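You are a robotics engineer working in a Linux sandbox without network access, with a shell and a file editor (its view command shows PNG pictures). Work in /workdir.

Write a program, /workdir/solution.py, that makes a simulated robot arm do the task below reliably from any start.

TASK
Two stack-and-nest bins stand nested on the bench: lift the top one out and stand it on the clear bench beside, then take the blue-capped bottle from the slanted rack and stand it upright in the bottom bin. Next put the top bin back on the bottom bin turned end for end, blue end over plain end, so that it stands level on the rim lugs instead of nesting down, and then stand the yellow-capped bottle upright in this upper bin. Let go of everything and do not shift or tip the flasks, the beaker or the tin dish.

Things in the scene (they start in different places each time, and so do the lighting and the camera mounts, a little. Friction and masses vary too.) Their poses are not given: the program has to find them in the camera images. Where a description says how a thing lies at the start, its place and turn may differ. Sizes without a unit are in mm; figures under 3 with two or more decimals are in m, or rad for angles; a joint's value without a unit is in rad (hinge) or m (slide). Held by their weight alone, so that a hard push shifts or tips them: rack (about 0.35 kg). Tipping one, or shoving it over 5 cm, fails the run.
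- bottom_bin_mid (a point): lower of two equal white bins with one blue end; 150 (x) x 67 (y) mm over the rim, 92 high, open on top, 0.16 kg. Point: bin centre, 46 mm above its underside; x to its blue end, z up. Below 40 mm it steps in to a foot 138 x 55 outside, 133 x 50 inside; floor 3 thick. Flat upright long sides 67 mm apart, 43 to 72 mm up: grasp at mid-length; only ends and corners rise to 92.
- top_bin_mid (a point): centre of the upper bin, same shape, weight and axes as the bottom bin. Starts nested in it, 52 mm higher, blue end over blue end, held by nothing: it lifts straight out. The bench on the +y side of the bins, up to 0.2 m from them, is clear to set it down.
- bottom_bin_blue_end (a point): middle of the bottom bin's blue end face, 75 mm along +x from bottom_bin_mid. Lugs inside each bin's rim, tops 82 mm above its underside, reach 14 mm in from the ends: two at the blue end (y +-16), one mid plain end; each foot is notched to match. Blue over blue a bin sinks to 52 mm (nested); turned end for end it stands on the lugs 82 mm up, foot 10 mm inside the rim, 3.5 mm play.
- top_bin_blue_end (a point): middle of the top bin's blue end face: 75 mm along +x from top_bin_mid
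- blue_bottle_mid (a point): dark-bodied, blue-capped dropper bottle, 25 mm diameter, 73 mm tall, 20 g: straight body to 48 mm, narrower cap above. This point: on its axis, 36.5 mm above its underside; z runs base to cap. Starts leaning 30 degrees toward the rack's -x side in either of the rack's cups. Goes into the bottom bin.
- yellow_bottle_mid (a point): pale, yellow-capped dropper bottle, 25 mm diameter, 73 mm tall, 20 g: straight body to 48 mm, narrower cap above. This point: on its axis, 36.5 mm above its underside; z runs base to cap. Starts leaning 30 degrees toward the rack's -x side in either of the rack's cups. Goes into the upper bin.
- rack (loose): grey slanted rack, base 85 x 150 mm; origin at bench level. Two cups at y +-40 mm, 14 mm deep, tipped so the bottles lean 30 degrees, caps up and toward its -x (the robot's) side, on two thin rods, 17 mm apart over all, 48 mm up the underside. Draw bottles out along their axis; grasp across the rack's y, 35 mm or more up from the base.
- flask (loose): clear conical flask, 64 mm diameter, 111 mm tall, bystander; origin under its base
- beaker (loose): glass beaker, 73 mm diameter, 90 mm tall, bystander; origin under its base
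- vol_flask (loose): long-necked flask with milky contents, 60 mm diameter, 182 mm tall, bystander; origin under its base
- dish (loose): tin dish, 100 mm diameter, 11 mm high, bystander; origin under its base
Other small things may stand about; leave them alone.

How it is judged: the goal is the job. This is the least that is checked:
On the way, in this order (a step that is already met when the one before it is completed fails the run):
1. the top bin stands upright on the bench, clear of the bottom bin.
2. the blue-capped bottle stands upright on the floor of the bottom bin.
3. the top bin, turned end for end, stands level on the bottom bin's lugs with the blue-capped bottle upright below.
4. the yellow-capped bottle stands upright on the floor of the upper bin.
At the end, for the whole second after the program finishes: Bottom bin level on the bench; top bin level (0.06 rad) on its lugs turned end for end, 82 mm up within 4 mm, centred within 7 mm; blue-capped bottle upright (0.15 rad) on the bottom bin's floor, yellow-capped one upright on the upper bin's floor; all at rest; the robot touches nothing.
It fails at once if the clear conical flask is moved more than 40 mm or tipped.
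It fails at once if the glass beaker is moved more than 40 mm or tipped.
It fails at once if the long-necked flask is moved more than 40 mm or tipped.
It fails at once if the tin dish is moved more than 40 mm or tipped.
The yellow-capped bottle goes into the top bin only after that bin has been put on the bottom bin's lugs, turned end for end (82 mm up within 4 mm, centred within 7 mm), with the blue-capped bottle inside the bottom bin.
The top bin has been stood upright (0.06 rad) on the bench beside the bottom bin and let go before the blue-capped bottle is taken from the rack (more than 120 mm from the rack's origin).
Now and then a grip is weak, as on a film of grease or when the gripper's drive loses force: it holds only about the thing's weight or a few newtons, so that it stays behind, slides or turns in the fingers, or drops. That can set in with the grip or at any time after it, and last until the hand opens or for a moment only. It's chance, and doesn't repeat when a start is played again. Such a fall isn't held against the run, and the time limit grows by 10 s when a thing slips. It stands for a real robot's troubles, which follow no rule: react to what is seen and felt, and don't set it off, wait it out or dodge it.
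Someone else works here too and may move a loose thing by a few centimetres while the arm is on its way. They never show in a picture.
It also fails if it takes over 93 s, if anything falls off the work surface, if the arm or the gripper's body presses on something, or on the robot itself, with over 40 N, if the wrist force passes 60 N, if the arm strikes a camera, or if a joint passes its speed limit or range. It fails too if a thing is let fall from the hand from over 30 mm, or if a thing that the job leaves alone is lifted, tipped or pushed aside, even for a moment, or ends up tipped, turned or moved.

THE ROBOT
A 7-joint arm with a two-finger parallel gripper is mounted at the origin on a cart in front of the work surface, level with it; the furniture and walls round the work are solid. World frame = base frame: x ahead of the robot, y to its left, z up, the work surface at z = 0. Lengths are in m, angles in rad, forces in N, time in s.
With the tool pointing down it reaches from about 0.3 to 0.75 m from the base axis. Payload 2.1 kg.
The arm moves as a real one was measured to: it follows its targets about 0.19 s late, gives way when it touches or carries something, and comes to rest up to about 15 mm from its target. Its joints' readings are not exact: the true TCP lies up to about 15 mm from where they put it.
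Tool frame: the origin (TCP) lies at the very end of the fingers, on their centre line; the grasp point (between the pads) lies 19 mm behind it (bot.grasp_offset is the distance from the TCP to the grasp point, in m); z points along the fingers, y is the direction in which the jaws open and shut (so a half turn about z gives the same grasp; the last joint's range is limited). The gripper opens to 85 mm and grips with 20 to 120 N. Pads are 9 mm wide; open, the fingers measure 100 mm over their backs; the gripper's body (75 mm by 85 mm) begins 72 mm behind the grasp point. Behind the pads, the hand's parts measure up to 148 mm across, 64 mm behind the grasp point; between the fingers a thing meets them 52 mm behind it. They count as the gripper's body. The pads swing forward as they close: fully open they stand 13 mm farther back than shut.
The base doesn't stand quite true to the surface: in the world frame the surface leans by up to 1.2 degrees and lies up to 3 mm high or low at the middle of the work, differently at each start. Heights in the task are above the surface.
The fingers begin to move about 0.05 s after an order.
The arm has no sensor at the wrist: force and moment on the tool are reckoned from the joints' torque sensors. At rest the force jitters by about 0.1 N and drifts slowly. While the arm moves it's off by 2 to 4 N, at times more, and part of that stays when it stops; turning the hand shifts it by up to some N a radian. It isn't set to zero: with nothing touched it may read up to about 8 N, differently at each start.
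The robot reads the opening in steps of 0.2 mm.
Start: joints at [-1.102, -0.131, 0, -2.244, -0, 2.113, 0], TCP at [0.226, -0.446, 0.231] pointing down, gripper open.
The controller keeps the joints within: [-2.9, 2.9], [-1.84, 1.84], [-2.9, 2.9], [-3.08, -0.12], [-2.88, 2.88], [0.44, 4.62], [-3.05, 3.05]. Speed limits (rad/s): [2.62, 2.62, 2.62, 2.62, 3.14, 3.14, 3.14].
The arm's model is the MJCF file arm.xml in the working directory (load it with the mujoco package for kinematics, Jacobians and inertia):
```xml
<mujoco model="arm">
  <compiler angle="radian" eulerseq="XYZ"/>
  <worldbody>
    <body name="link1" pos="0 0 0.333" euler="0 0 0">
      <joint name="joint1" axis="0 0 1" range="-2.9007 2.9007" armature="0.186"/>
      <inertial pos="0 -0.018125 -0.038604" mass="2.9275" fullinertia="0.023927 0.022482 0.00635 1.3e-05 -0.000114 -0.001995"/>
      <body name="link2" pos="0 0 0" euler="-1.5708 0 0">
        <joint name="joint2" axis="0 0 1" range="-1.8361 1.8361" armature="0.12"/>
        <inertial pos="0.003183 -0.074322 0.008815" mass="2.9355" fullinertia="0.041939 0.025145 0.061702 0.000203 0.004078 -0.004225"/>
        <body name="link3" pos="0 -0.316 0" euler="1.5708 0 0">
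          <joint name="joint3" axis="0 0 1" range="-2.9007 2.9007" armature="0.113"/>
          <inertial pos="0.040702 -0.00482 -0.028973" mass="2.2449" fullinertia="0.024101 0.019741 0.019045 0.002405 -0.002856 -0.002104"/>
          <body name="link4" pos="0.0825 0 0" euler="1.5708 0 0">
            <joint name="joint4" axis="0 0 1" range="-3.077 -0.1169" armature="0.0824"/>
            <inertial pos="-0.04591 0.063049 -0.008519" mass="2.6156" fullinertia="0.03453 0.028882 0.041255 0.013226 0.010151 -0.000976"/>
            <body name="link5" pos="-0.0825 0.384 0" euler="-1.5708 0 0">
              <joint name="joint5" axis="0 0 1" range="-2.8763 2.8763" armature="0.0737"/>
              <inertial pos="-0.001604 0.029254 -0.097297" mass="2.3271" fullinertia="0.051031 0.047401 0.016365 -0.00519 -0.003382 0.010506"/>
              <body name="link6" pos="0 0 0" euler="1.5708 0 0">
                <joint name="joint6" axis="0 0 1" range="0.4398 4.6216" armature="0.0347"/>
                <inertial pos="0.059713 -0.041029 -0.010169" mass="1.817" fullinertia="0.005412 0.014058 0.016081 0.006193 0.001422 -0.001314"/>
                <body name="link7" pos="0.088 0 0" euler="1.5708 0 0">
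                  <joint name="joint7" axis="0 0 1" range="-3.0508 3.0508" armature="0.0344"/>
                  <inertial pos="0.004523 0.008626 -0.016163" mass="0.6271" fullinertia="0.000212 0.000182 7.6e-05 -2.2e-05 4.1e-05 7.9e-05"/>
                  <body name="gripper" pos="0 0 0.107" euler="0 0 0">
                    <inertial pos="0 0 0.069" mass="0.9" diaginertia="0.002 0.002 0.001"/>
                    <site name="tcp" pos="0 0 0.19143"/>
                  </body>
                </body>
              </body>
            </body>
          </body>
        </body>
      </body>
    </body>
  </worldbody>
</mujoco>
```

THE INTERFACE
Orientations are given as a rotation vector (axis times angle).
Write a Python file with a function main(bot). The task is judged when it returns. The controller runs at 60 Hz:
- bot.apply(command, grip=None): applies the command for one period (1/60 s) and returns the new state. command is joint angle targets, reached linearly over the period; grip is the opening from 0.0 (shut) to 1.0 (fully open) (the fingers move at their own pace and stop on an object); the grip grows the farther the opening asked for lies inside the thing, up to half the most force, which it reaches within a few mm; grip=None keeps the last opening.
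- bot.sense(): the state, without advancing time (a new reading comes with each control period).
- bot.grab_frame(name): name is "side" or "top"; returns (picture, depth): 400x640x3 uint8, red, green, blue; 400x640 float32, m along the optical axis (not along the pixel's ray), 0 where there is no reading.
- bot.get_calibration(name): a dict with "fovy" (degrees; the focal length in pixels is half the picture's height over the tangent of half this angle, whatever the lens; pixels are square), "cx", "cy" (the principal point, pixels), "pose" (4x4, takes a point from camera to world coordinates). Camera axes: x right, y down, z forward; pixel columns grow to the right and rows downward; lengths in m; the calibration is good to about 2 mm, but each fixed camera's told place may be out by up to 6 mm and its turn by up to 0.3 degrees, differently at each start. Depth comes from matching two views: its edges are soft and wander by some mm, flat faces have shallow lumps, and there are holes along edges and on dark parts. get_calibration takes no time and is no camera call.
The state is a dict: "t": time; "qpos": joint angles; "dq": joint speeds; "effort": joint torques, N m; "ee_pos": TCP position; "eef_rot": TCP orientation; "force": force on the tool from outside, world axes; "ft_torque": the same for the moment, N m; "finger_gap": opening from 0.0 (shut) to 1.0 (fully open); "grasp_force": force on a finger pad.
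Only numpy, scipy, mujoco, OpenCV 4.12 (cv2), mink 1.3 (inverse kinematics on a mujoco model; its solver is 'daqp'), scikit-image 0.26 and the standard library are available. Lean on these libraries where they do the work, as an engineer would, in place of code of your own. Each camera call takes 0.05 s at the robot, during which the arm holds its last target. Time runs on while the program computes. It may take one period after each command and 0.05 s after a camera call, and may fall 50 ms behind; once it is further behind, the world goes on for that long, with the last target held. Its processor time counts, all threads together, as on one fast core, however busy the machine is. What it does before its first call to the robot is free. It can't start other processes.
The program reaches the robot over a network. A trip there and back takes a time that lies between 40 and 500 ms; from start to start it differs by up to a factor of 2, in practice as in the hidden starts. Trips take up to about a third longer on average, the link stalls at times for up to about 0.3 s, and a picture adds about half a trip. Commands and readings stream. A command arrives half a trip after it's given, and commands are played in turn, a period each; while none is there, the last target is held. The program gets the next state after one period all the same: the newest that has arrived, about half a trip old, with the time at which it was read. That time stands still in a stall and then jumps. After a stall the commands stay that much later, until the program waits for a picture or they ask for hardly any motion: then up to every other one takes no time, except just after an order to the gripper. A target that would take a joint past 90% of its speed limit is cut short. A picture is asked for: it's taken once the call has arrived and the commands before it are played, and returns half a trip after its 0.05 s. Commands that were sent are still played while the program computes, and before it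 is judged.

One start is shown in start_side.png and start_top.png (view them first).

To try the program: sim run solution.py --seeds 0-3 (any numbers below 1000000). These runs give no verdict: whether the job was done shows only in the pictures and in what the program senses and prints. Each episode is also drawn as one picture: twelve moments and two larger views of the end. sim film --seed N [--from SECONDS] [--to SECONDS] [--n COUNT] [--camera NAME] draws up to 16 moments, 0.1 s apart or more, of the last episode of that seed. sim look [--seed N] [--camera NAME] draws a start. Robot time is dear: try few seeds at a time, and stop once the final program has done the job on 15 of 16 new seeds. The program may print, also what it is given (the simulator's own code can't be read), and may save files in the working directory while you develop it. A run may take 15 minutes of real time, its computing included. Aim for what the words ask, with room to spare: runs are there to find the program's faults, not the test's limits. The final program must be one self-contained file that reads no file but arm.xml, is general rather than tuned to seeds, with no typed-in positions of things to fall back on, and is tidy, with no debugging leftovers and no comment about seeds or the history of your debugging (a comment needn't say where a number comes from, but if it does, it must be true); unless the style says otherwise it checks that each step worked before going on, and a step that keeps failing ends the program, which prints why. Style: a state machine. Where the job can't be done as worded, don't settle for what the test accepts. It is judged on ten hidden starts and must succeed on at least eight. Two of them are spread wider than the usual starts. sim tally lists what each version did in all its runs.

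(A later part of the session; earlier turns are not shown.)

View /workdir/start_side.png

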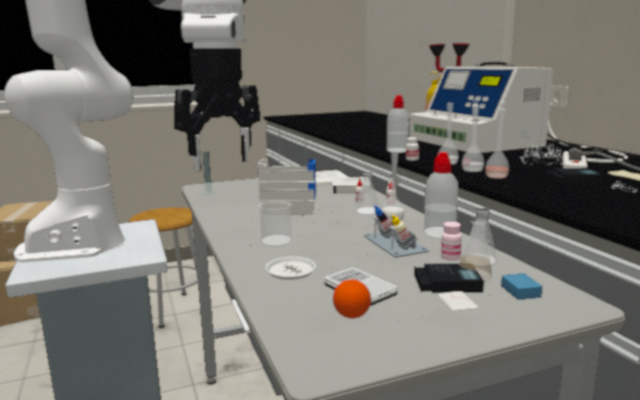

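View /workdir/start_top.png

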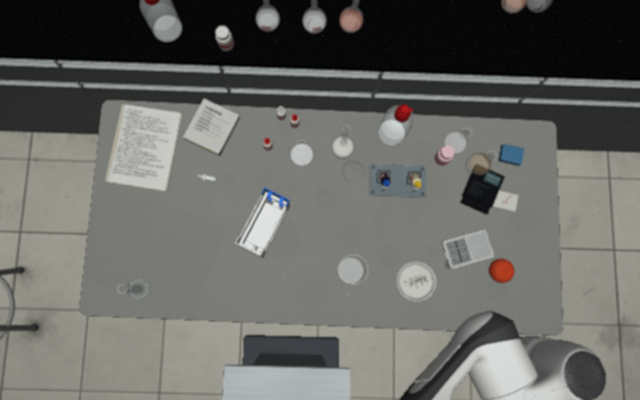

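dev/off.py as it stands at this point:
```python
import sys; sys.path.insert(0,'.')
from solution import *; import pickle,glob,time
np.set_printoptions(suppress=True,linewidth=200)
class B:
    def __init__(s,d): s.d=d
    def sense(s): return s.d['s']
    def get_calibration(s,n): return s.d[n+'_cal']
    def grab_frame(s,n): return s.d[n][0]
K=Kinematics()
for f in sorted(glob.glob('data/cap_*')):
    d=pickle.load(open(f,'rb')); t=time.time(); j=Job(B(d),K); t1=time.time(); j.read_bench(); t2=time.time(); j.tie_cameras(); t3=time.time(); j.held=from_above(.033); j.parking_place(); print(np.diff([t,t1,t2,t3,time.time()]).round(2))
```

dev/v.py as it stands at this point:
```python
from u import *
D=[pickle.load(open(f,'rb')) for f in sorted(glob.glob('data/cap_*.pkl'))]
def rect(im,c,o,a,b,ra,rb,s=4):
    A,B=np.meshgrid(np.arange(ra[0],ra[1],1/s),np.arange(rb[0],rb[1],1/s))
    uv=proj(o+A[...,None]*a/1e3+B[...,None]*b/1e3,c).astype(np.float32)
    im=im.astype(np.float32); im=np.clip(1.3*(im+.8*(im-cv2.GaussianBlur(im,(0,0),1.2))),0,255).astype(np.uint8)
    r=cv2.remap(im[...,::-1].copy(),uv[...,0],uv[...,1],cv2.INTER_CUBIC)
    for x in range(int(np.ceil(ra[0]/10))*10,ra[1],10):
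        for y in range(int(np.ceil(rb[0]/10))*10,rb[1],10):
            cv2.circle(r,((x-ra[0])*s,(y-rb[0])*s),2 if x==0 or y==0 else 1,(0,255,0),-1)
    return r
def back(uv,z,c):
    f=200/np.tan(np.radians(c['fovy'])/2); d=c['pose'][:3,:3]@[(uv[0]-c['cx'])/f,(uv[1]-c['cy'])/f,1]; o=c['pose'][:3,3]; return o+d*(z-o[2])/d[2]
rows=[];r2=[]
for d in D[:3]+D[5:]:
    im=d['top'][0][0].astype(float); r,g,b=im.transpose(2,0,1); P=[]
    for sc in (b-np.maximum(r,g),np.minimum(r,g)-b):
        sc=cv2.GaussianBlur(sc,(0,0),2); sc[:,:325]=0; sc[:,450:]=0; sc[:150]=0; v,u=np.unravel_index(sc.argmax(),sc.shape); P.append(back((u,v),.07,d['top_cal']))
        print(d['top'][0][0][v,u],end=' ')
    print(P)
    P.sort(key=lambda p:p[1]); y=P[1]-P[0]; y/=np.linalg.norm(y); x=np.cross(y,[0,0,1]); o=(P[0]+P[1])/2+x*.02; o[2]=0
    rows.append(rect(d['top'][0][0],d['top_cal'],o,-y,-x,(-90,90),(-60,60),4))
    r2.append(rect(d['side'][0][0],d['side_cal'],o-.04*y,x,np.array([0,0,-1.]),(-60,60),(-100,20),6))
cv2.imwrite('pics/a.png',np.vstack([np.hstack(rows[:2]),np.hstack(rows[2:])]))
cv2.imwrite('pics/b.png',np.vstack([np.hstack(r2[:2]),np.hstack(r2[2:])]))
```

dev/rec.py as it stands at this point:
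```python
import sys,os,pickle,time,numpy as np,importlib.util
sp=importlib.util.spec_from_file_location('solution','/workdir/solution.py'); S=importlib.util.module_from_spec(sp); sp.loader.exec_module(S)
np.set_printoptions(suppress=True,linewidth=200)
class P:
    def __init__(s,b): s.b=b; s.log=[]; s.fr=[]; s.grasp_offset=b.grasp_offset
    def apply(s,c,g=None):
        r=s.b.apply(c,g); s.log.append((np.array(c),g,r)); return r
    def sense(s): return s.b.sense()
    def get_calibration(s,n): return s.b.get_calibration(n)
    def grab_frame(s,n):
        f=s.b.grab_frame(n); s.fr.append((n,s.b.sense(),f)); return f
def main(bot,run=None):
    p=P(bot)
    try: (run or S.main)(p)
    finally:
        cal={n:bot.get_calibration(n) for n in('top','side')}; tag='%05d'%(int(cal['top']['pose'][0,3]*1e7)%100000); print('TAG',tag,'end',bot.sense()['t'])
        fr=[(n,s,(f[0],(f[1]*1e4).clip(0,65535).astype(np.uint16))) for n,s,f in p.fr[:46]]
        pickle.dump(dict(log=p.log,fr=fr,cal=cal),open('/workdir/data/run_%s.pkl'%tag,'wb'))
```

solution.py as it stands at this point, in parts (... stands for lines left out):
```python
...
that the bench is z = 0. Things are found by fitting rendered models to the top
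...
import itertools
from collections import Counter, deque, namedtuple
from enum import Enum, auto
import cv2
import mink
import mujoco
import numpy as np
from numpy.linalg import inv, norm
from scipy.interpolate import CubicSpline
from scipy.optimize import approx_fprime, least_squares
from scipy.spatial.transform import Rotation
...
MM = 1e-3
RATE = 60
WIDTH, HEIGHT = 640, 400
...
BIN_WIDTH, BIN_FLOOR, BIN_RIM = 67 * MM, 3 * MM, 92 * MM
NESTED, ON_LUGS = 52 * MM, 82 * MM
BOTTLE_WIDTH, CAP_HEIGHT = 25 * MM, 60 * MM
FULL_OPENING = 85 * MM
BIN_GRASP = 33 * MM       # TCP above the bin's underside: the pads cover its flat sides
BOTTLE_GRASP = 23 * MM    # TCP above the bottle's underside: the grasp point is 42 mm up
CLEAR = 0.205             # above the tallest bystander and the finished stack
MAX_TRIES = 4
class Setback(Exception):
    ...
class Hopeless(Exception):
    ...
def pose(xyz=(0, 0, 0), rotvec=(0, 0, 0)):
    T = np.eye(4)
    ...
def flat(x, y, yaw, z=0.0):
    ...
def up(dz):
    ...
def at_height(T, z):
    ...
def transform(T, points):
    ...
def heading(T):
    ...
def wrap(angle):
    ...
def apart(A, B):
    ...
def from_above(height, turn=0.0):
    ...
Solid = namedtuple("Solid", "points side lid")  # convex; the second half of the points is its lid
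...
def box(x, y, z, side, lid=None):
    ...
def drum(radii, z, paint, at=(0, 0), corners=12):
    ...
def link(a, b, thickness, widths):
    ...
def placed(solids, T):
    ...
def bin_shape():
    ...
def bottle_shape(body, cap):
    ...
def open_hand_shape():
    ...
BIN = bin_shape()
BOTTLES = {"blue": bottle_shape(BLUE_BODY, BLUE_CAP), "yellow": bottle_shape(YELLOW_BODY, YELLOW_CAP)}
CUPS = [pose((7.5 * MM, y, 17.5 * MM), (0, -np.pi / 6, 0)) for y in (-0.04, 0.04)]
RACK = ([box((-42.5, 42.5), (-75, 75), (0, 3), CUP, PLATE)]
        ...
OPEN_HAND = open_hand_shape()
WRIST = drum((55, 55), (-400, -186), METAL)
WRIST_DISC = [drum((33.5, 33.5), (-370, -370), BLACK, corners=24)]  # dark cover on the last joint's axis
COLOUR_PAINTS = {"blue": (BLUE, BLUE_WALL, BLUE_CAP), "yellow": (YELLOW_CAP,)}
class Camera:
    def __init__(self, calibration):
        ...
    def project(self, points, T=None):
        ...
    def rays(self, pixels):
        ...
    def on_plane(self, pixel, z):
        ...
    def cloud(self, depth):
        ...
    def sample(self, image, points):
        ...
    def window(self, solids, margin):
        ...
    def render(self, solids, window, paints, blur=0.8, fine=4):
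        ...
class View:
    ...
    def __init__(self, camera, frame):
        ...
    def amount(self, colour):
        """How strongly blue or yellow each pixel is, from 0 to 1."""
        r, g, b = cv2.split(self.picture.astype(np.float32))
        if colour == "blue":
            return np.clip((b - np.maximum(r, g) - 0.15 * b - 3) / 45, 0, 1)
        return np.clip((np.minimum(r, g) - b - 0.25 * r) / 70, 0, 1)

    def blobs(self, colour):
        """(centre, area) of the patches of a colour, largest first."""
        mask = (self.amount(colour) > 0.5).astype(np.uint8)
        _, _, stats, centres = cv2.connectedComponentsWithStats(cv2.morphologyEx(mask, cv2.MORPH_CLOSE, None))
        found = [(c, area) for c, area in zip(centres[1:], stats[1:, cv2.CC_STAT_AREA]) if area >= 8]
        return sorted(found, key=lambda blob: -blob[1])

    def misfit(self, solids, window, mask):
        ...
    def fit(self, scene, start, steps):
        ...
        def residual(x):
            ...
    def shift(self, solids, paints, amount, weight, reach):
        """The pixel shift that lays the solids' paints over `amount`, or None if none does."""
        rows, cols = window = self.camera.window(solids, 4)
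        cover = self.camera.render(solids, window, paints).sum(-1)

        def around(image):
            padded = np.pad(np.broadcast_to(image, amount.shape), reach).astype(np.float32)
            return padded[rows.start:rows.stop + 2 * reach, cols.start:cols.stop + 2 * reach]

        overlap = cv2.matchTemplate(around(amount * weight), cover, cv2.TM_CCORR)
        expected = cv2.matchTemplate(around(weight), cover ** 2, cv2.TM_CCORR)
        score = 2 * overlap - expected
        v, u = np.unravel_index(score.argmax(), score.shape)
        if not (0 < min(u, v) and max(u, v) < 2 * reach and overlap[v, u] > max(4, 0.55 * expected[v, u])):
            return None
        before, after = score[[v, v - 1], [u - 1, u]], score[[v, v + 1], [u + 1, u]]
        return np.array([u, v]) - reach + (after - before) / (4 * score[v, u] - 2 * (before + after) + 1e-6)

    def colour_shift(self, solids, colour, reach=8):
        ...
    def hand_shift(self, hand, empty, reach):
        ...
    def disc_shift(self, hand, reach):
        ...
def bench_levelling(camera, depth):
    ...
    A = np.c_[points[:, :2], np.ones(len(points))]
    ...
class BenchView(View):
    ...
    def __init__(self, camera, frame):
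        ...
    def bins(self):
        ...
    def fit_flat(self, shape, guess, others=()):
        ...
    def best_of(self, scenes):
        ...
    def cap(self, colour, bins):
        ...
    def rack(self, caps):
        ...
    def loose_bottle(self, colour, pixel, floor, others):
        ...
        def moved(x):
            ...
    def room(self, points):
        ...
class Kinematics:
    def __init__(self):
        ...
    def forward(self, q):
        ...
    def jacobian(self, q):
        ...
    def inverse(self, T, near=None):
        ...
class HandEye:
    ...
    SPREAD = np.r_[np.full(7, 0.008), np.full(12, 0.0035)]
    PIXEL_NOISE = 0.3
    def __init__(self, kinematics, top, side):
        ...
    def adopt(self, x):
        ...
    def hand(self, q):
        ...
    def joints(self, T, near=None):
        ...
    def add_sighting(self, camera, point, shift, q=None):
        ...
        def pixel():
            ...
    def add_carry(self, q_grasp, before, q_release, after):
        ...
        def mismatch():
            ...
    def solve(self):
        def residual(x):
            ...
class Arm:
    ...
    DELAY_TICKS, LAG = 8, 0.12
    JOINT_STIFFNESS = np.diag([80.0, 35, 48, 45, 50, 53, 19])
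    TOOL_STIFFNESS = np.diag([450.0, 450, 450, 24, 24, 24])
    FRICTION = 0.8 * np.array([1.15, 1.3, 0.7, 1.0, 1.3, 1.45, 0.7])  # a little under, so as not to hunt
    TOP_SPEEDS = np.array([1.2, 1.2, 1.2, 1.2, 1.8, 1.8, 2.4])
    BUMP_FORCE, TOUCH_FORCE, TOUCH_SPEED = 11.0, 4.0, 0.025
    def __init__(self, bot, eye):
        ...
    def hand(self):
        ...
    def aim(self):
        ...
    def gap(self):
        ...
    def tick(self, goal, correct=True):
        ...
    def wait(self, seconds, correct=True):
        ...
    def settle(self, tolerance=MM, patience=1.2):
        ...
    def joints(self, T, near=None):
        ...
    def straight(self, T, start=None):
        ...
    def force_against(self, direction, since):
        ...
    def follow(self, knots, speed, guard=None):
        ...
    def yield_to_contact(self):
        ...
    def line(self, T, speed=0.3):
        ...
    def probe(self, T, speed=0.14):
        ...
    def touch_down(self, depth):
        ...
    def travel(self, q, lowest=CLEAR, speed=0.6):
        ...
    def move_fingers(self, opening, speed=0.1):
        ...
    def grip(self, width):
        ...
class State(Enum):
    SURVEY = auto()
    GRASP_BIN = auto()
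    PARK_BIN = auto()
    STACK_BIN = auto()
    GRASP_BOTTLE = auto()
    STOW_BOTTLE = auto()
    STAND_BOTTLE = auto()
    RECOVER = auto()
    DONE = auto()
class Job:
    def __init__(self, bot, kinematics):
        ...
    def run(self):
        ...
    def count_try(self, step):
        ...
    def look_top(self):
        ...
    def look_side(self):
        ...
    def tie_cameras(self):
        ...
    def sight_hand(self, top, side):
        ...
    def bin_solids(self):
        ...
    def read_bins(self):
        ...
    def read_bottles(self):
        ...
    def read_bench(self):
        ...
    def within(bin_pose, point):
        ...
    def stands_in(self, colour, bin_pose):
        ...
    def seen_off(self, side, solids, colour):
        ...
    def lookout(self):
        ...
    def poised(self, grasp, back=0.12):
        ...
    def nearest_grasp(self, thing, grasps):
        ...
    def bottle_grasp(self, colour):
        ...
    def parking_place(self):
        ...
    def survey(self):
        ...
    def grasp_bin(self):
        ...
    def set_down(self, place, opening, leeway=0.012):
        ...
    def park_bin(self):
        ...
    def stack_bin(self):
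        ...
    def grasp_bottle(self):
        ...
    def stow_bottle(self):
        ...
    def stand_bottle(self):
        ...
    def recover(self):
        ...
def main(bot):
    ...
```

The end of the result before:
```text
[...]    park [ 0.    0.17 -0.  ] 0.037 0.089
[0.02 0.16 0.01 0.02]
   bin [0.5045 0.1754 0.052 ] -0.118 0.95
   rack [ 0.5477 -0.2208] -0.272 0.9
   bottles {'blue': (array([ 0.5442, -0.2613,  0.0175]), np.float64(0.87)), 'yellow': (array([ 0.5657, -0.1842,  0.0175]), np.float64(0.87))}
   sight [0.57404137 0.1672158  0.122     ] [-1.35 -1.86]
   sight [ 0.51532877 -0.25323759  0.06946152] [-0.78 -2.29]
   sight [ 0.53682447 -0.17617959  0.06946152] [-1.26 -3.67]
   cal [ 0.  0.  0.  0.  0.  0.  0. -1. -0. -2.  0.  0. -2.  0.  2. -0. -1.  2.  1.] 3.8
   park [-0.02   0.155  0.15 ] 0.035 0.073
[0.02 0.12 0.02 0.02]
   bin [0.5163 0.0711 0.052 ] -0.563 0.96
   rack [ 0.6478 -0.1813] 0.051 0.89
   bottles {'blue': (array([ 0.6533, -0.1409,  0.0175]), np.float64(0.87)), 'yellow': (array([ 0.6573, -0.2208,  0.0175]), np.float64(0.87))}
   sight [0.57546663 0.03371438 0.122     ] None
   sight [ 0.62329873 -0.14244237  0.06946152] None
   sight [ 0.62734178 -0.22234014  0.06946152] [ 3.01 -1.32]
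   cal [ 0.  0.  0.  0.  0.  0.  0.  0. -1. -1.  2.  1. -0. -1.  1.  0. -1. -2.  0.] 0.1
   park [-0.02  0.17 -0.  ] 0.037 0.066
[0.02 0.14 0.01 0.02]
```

```bash
cd /workdir; cat > dev/off2.py <<'E'
exec(open('dev/off.py').read().split('for f in')[0])
import io,contextlib
rows=[]
for f in sorted(glob.glob('data/cap_*')):
    d=pickle.load(open(f,'rb')); j=Job(B(d),K)
    with contextlib.redirect_stdout(io.StringIO()): j.read_bench(); j.tie_cameras()
    v=j.empty_side; both=[s for c,T in j.bottles.items() for s in placed(BOTTLES[c],T)]; r=[]
    for sol,pt,h in((j.bin_solids(),transform(j.upper_bin,(.06,0,.05)),25),(both,np.mean([transform(T,(0,0,.05)) for T in j.bottles.values()],0),20)):
        u,vv=j.side.project(pt).astype(int); w=np.s_[vv-h:vv+h,u-h:u+h]
        a=v.amount('blue')[w]+v.amount('yellow')[w]; c=j.side.render(sol,w,[BLUE,BLUE_WALL,BLUE_CAP,YELLOW_CAP]).sum(-1)
        r+=[cv2.resize(x,(280,280),interpolation=2) for x in(v.picture[w][...,::-1],(np.dstack([a,a,c])*255).clip(0,255).astype(np.uint8))]
    rows.append(np.vstack(r))
cv2.imwrite('pics/a.png',np.hstack(rows))
E
python dev/off2.py
```

View /workdir/pics/a.png

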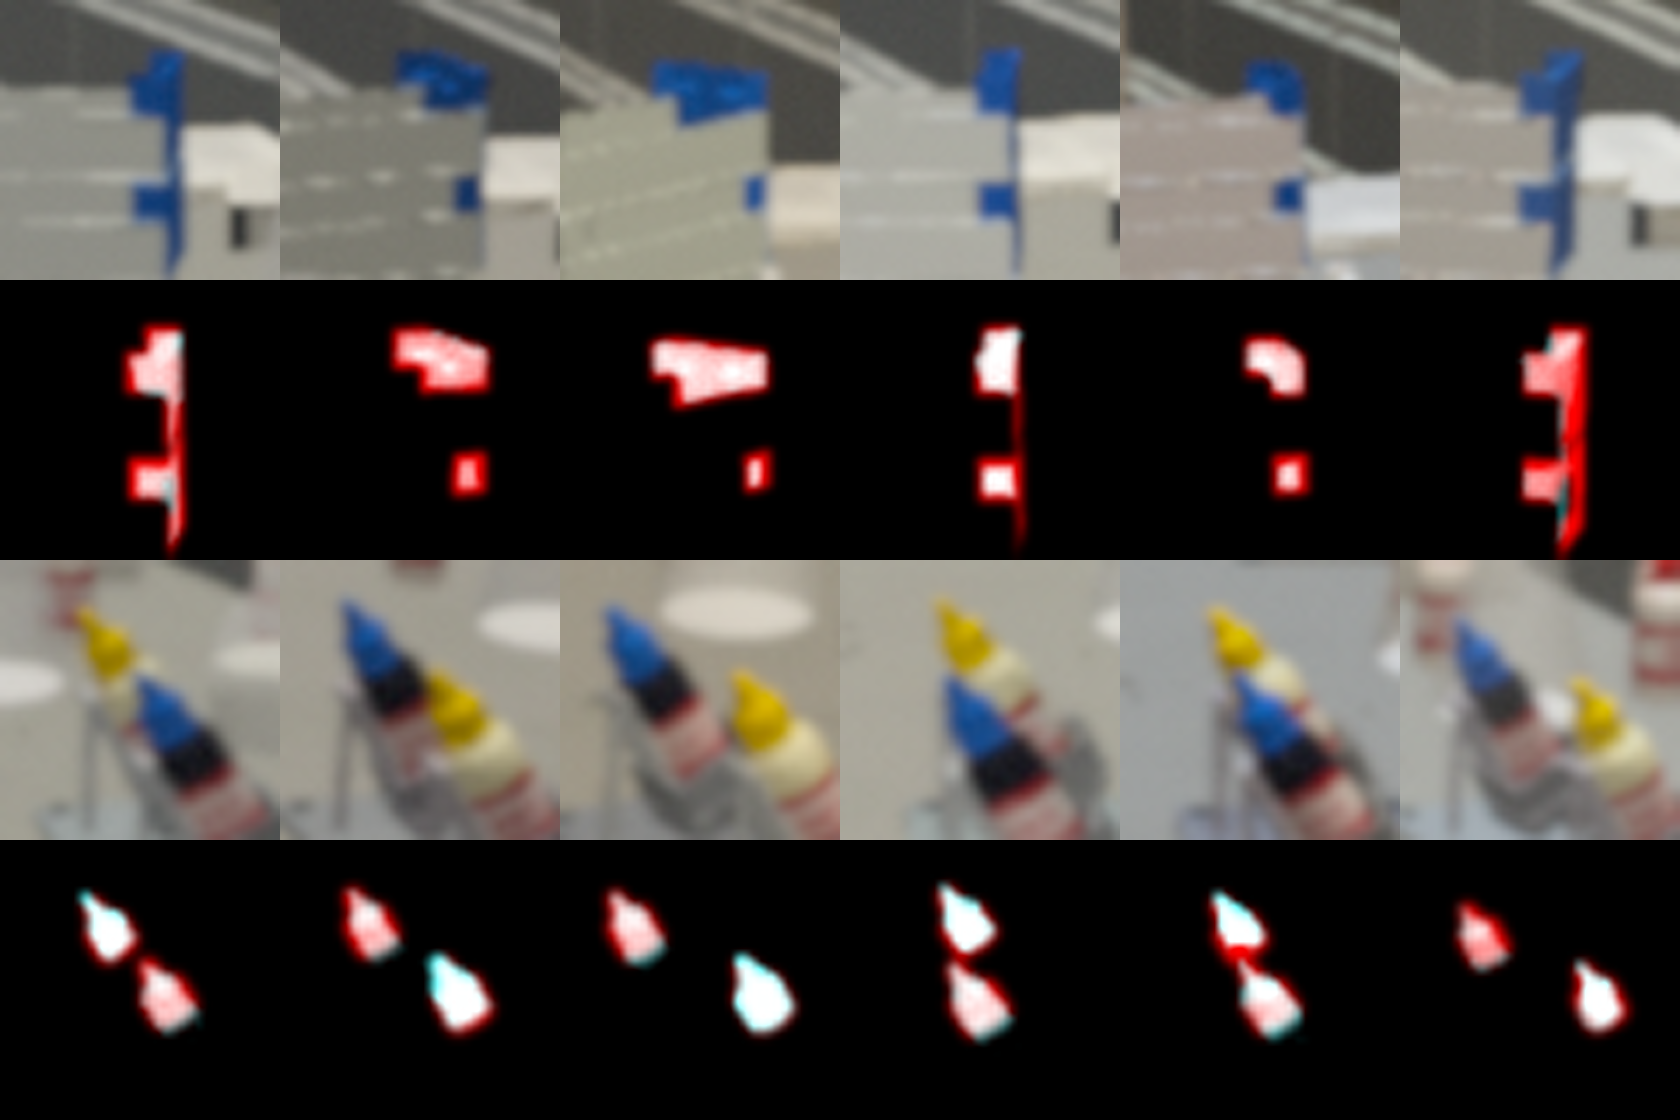

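```bash
cd /workdir; python - <<'E'
s=open('solution.py').read()
s=s.replace('''            return np.clip((b - np.maximum(r, g) - 0.15 * b - 3) / 45, 0, 1)
        return np.clip((np.minimum(r, g) - b - 0.25 * r) / 70, 0, 1)
''','''            return np.clip((b - r - 10) / 80, 0, 1)
        return np.clip((g - b - 35) / 90, 0, 1)
''')
s=s.replace('''        mask = (self.amount(colour) > 0.5).astype(np.uint8)
''','''        r, g, b = cv2.split(self.picture.astype(np.float32))
        pure = b - np.maximum(r, g) > 0.15 * b + 22 if colour == "blue" else np.minimum(r, g) - b > 0.25 * r + 35
        mask = pure.astype(np.uint8)
''')
s=s.replace("0.55 * expected","0.45 * expected")
open('solution.py','w').write(s)
E
cat > dev/off3.py <<'E'
exec(open('dev/off.py').read().split('for f in')[0])
for f in sorted(glob.glob('data/cap_*')):
    d=pickle.load(open(f,'rb')); j=Job(B(d),K); j.read_bench(); j.tie_cameras()
    R,bs=j.view.rack({c:j.view.cap(c,[j.lower_bin]) for c in BOTTLES})
    sol=placed(RACK,R)+[s for c,T in bs.items() for s in placed(BOTTLES[c],T)]
    x,q=j.empty_side.fit(lambda x:placed(sol,pose((x[0],0,x[1]))),(0,0),(MM,MM)); print('PHOTO',(x*1e3).round(1),q)
E
python dev/off3.py | grep -E "sight|cal|PHOTO"
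```

```text
   sight [0.58915027 0.02642124 0.122     ] [-2.52 -1.7 ]
   sight [ 0.59774085 -0.26191263  0.06946152] [-2.7  -2.22]
   sight [ 0.61713414 -0.18429884  0.06946152] [-3.03 -2.83]
   cal [ 0.  0.  0.  0.  0.  0.  0. -2.  1. -2. -0. -1. -1.  2.  2. -1. -1.  2.  1.] 1.9
PHOTO [-0.6  0. ] 0.8480472464128765
   sight [0.57400493 0.07257288 0.122     ] [0.59 4.67]
   sight [ 0.55563021 -0.23443952  0.06946152] [0.36 5.01]
   sight [ 0.54960888 -0.31421259  0.06946152] [-0.24  4.78]
   cal [ 0.  0.  0.  0.  0.  0.  0. -1.  0.  2. -1.  1.  2.  0. -2. -1.  6. -2. -0.] 1.2
PHOTO [-0.4 -0.6] 0.808860576998617
   sight [0.57040642 0.16560915 0.122     ] [4.02 2.12]
   sight [ 0.54855984 -0.23008386  0.06946152] [5.51 2.18]
   sight [ 0.55468231 -0.30984924  0.06946152] [5.22 1.42]
   cal [ 0.  0.  0.  0.  0.  0.  0. -0. -2.  1.  3.  2. -0. -2. -1. -1.  3. -3.  1.] 1.9
PHOTO [ 0.1 -0.1] 0.7756781907477311
   sight [0.5733947  0.03739731 0.122     ] [-1.94  1.37]
   sight [ 0.49601513 -0.29491805  0.06946152] [-1.91  1.93]
   sight [ 0.52388045 -0.2199279   0.06946152] [-1.75  0.92]
   cal [ 0.  0.  0.  0.  0.  0.  0.  0.  1.  1. -1. -0. -1.  1. -1.  0.  1.  2.  1.] 1.8
PHOTO [-0.4  0.2] 0.8441370057070696
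   sight [0.57408849 0.16720278 0.122     ] [-1.29 -1.82]
   sight [ 0.51524977 -0.25324447  0.06946152] [-0.83 -2.43]
   sight [ 0.53673969 -0.17618486  0.06946152] [-1.16 -3.76]
   cal [ 0.  0.  0.  0.  0.  0.  0. -1. -0. -2.  0.  0. -2.  1.  2. -0. -1.  2.  1.] 3.8
PHOTO [-0.9 -0.3] 0.7924772189253625
   sight [0.57543727 0.03376954 0.122     ] [ 1.23 -0.87]
   sight [ 0.62330775 -0.14245309  0.06946152] [ 2.62 -0.83]
   sight [ 0.62738314 -0.22234922  0.06946152] [ 3.1  -1.33]
   cal [ 0.  0.  0.  0.  0.  0.  0.  2. -1. -1.  2.  3. -4. -1.  1.  2. -1.  1.  2.] 1.4
PHOTO [-0.7 -0.9] 0.7604130609802147
```

```bash
cd /workdir; time sim run dev/rec.py --seeds 0
```

```text
seed 0: ran (69.01 s, 1.07 s of it while the program computed)
  peaks (forces smoothed over 0.04 s; joint_speed as a share of its limit): {'wrist_N': 8.07, 'joint_speed': 0.64}
  printed:
       bin [0.5285 0.0614 0.052 ] -0.523 0.96
       rack [ 0.6293 -0.2286] -0.245 0.93
       bottles {'blue': (array([ 0.6268, -0.2692,  0.0175]), np.float64(0.87)), 'yellow': (array([ 0.6462, -0.1916,  0.0175]), np.float64(0.87))}
       sight [0.58915027 0.02642124 0.122     ] [-2.52 -1.71]
       sight [ 0.59774085 -0.26191263  0.06946152] [-2.68 -2.22]
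       sight [ 0.61713414 -0.18429884  0.06946152] [-3.04 -2.83]
       cal [ 0.  0.  0.  0.  0.  0.  0. -2.  1. -2. -0. -1. -1.  2.  2. -1. -1.  2.  1.] 1.9
      0.1 s  SURVEY
       bin [0.5286 0.0614 0.052 ] -0.524 0.96
       rack [ 0.6292 -0.2286] -0.245 0.93
       bottles {'blue': (array([ 0.6268, -0.2692,  0.0175]), np.float64(0.87)), 'yellow': (array([ 0.6462, -0.1916,  0.0175]), np.float64(0.87))}
       sight hand -0.37 [-0.16 -5.92]
       sight hand -0.12 None
       cal [ 0.  9.  1. -1. -0. -2.  0. -2.  4. -3. -2. -0. -1. -0.  2. -1. -1.  0.  2.] 2.0
      2.2 s  GRASP_BIN
       sight hand -0.37 [-0.89  0.45]
       sight hand -0.12 [-0.79  3.01]
       cal [ 6. 20. -4.  5.  0. -4. -0. -1.  1. -5. -1.  0. -1.  1.  1. -2.  0.  2.  2.] 2.1
       off [0.03 0.08]
       grip 64.7 67.9
      8.8 s  PARK_BIN
       park [-0.02  0.17 -0.  ] 0.037 0.07
       down [0.8 1.2 0.9]
     15.3 s  SURVEY
       bin [0.5283 0.0618 0.    ] -0.522 0.96
       bin [0.5027 0.2373 0.    ] 2.623 0.93
       rack [ 0.6293 -0.2285] -0.244 0.92
       bottles {'blue': (array([ 0.6269, -0.2692,  0.0175]), np.float64(0.87)), 'yellow': (array([ 0.6462, -0.1915,  0.0175]), np.float64(0.87))}
       carry [ 7.3  3.4 -6.7]
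       sight hand -0.09 [-0.61  0.92]
       sight hand -0.12 [0.03 1.93]
       cal [ 5. 21. -3.  7. 14. -7. -8. -3.  1. -8. -0.  4. -0.  2. -2. -4. -0.  2. -2.] 2.9
     18.7 s  GRASP_BOTTLE
       off [-0.11  0.25]
       grip 21.2 58.8
       off [-0.35 -1.14]
     26.6 s  STOW_BOTTLE
       off [0.13 0.21]
       off [-0.66 -0.06]
       down [ 0.4 -1.1 -5.3]
     34.9 s  SURVEY
       bin [0.5283 0.0614 0.    ] -0.518 0.64
       bin [0.5025 0.2374 0.    ] 2.62 0.93
       rack [ 0.6288 -0.2291] -0.248 0.89
       bottles {'blue': (array([0.5259, 0.0582, 0.003 ]), np.float64(1.0)), 'yellow': (array([ 0.6459, -0.1922,  0.0175]), np.float64(0.87))}
       sight hand -0.37 [-1.83  6.82]
       sight hand -0.12 None
       cal [  3.  14.  -2.   9.  15. -16. -14.  -1.   2. -11.   1.   2.  -1.   2.  -4.  -5.   1.   2.  -4.] 20.0
     37.0 s  GRASP_BIN
       sight hand -0.37 [-0.69 -0.37]
       sight hand -0.12 [ 0.12 -0.43]
       cal [  3.  14.  -3.  12.  12. -20. -13.  -1.   1. -11.   1.   3.  -1.   2.  -4.  -7.   0.   3.  -4.] 19.3
       off [0.16 0.36]
       grip 64.7 68.5
     45.0 s  STACK_BIN
       off [-0.06  0.46]
       off [0.78 0.53]
       seat [0.4 0.3 1.3]
     51.1 s  SURVEY
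     53.6 s  setback: the two bins are not both seen upright
     53.6 s  RECOVER
     55.0 s  SURVEY
     56.9 s  setback: the two bins are not both seen upright
     56.9 s  RECOVER
     58.3 s  SURVEY
     60.1 s  setback: the two bins are not both seen upright
     60.1 s  RECOVER
     61.5 s  SURVEY
     63.4 s  setback: the two bins are not both seen upright
     63.4 s  RECOVER
     64.8 s  SURVEY
     67.1 s  setback: the two bins are not both seen upright
    Stopped: SURVEY with the yellow bottle to go (the two bins are not both seen upright) keeps failing.
    TAG 90337 end 67.525
seed 0 drawn, picture: /workdir/pics/film_8_0.png
1 run

real	1m20.824s
user	0m0.029s
sys	0m0.000s
```

View /workdir/pics/film_8_0.png

```bash
cd /workdir; cat > dev/fr.py <<'E'
import sys; sys.path.insert(0,'.'); sys.path.insert(0,'dev')
import pickle,numpy as np,cv2
R=pickle.load(open('data/run_%s.pkl'%sys.argv[1],'rb')); cam=sys.argv[2]; t0,t1=(float(sys.argv[3]),float(sys.argv[4])) if len(sys.argv)>3 else (0,999)
o=[]
for n,s,f in R['fr']:
    if n==cam and t0<=s['t']<=t1:
        w=np.s_[110:330,170:470] if n=='top' else np.s_[50:270,190:490]
        im=cv2.resize(f[0][w][...,::-1],None,fx=1.9,fy=1.9,interpolation=2); cv2.putText(im,'%.1f'%s['t'],(5,20),0,.7,(0,255,255),2); o.append(im)
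o=o[:12]; o+=[o[0]*0]*(-len(o)%3)
cv2.imwrite('pics/%s.png'%cam,np.vstack([np.hstack(o[i:i+3]) for i in range(0,len(o),3)]))
E
python dev/fr.py 90337 top 0 55; python dev/fr.py 90337 side 2 55
```

View /workdir/pics/top.png

View /workdir/pics/side.png

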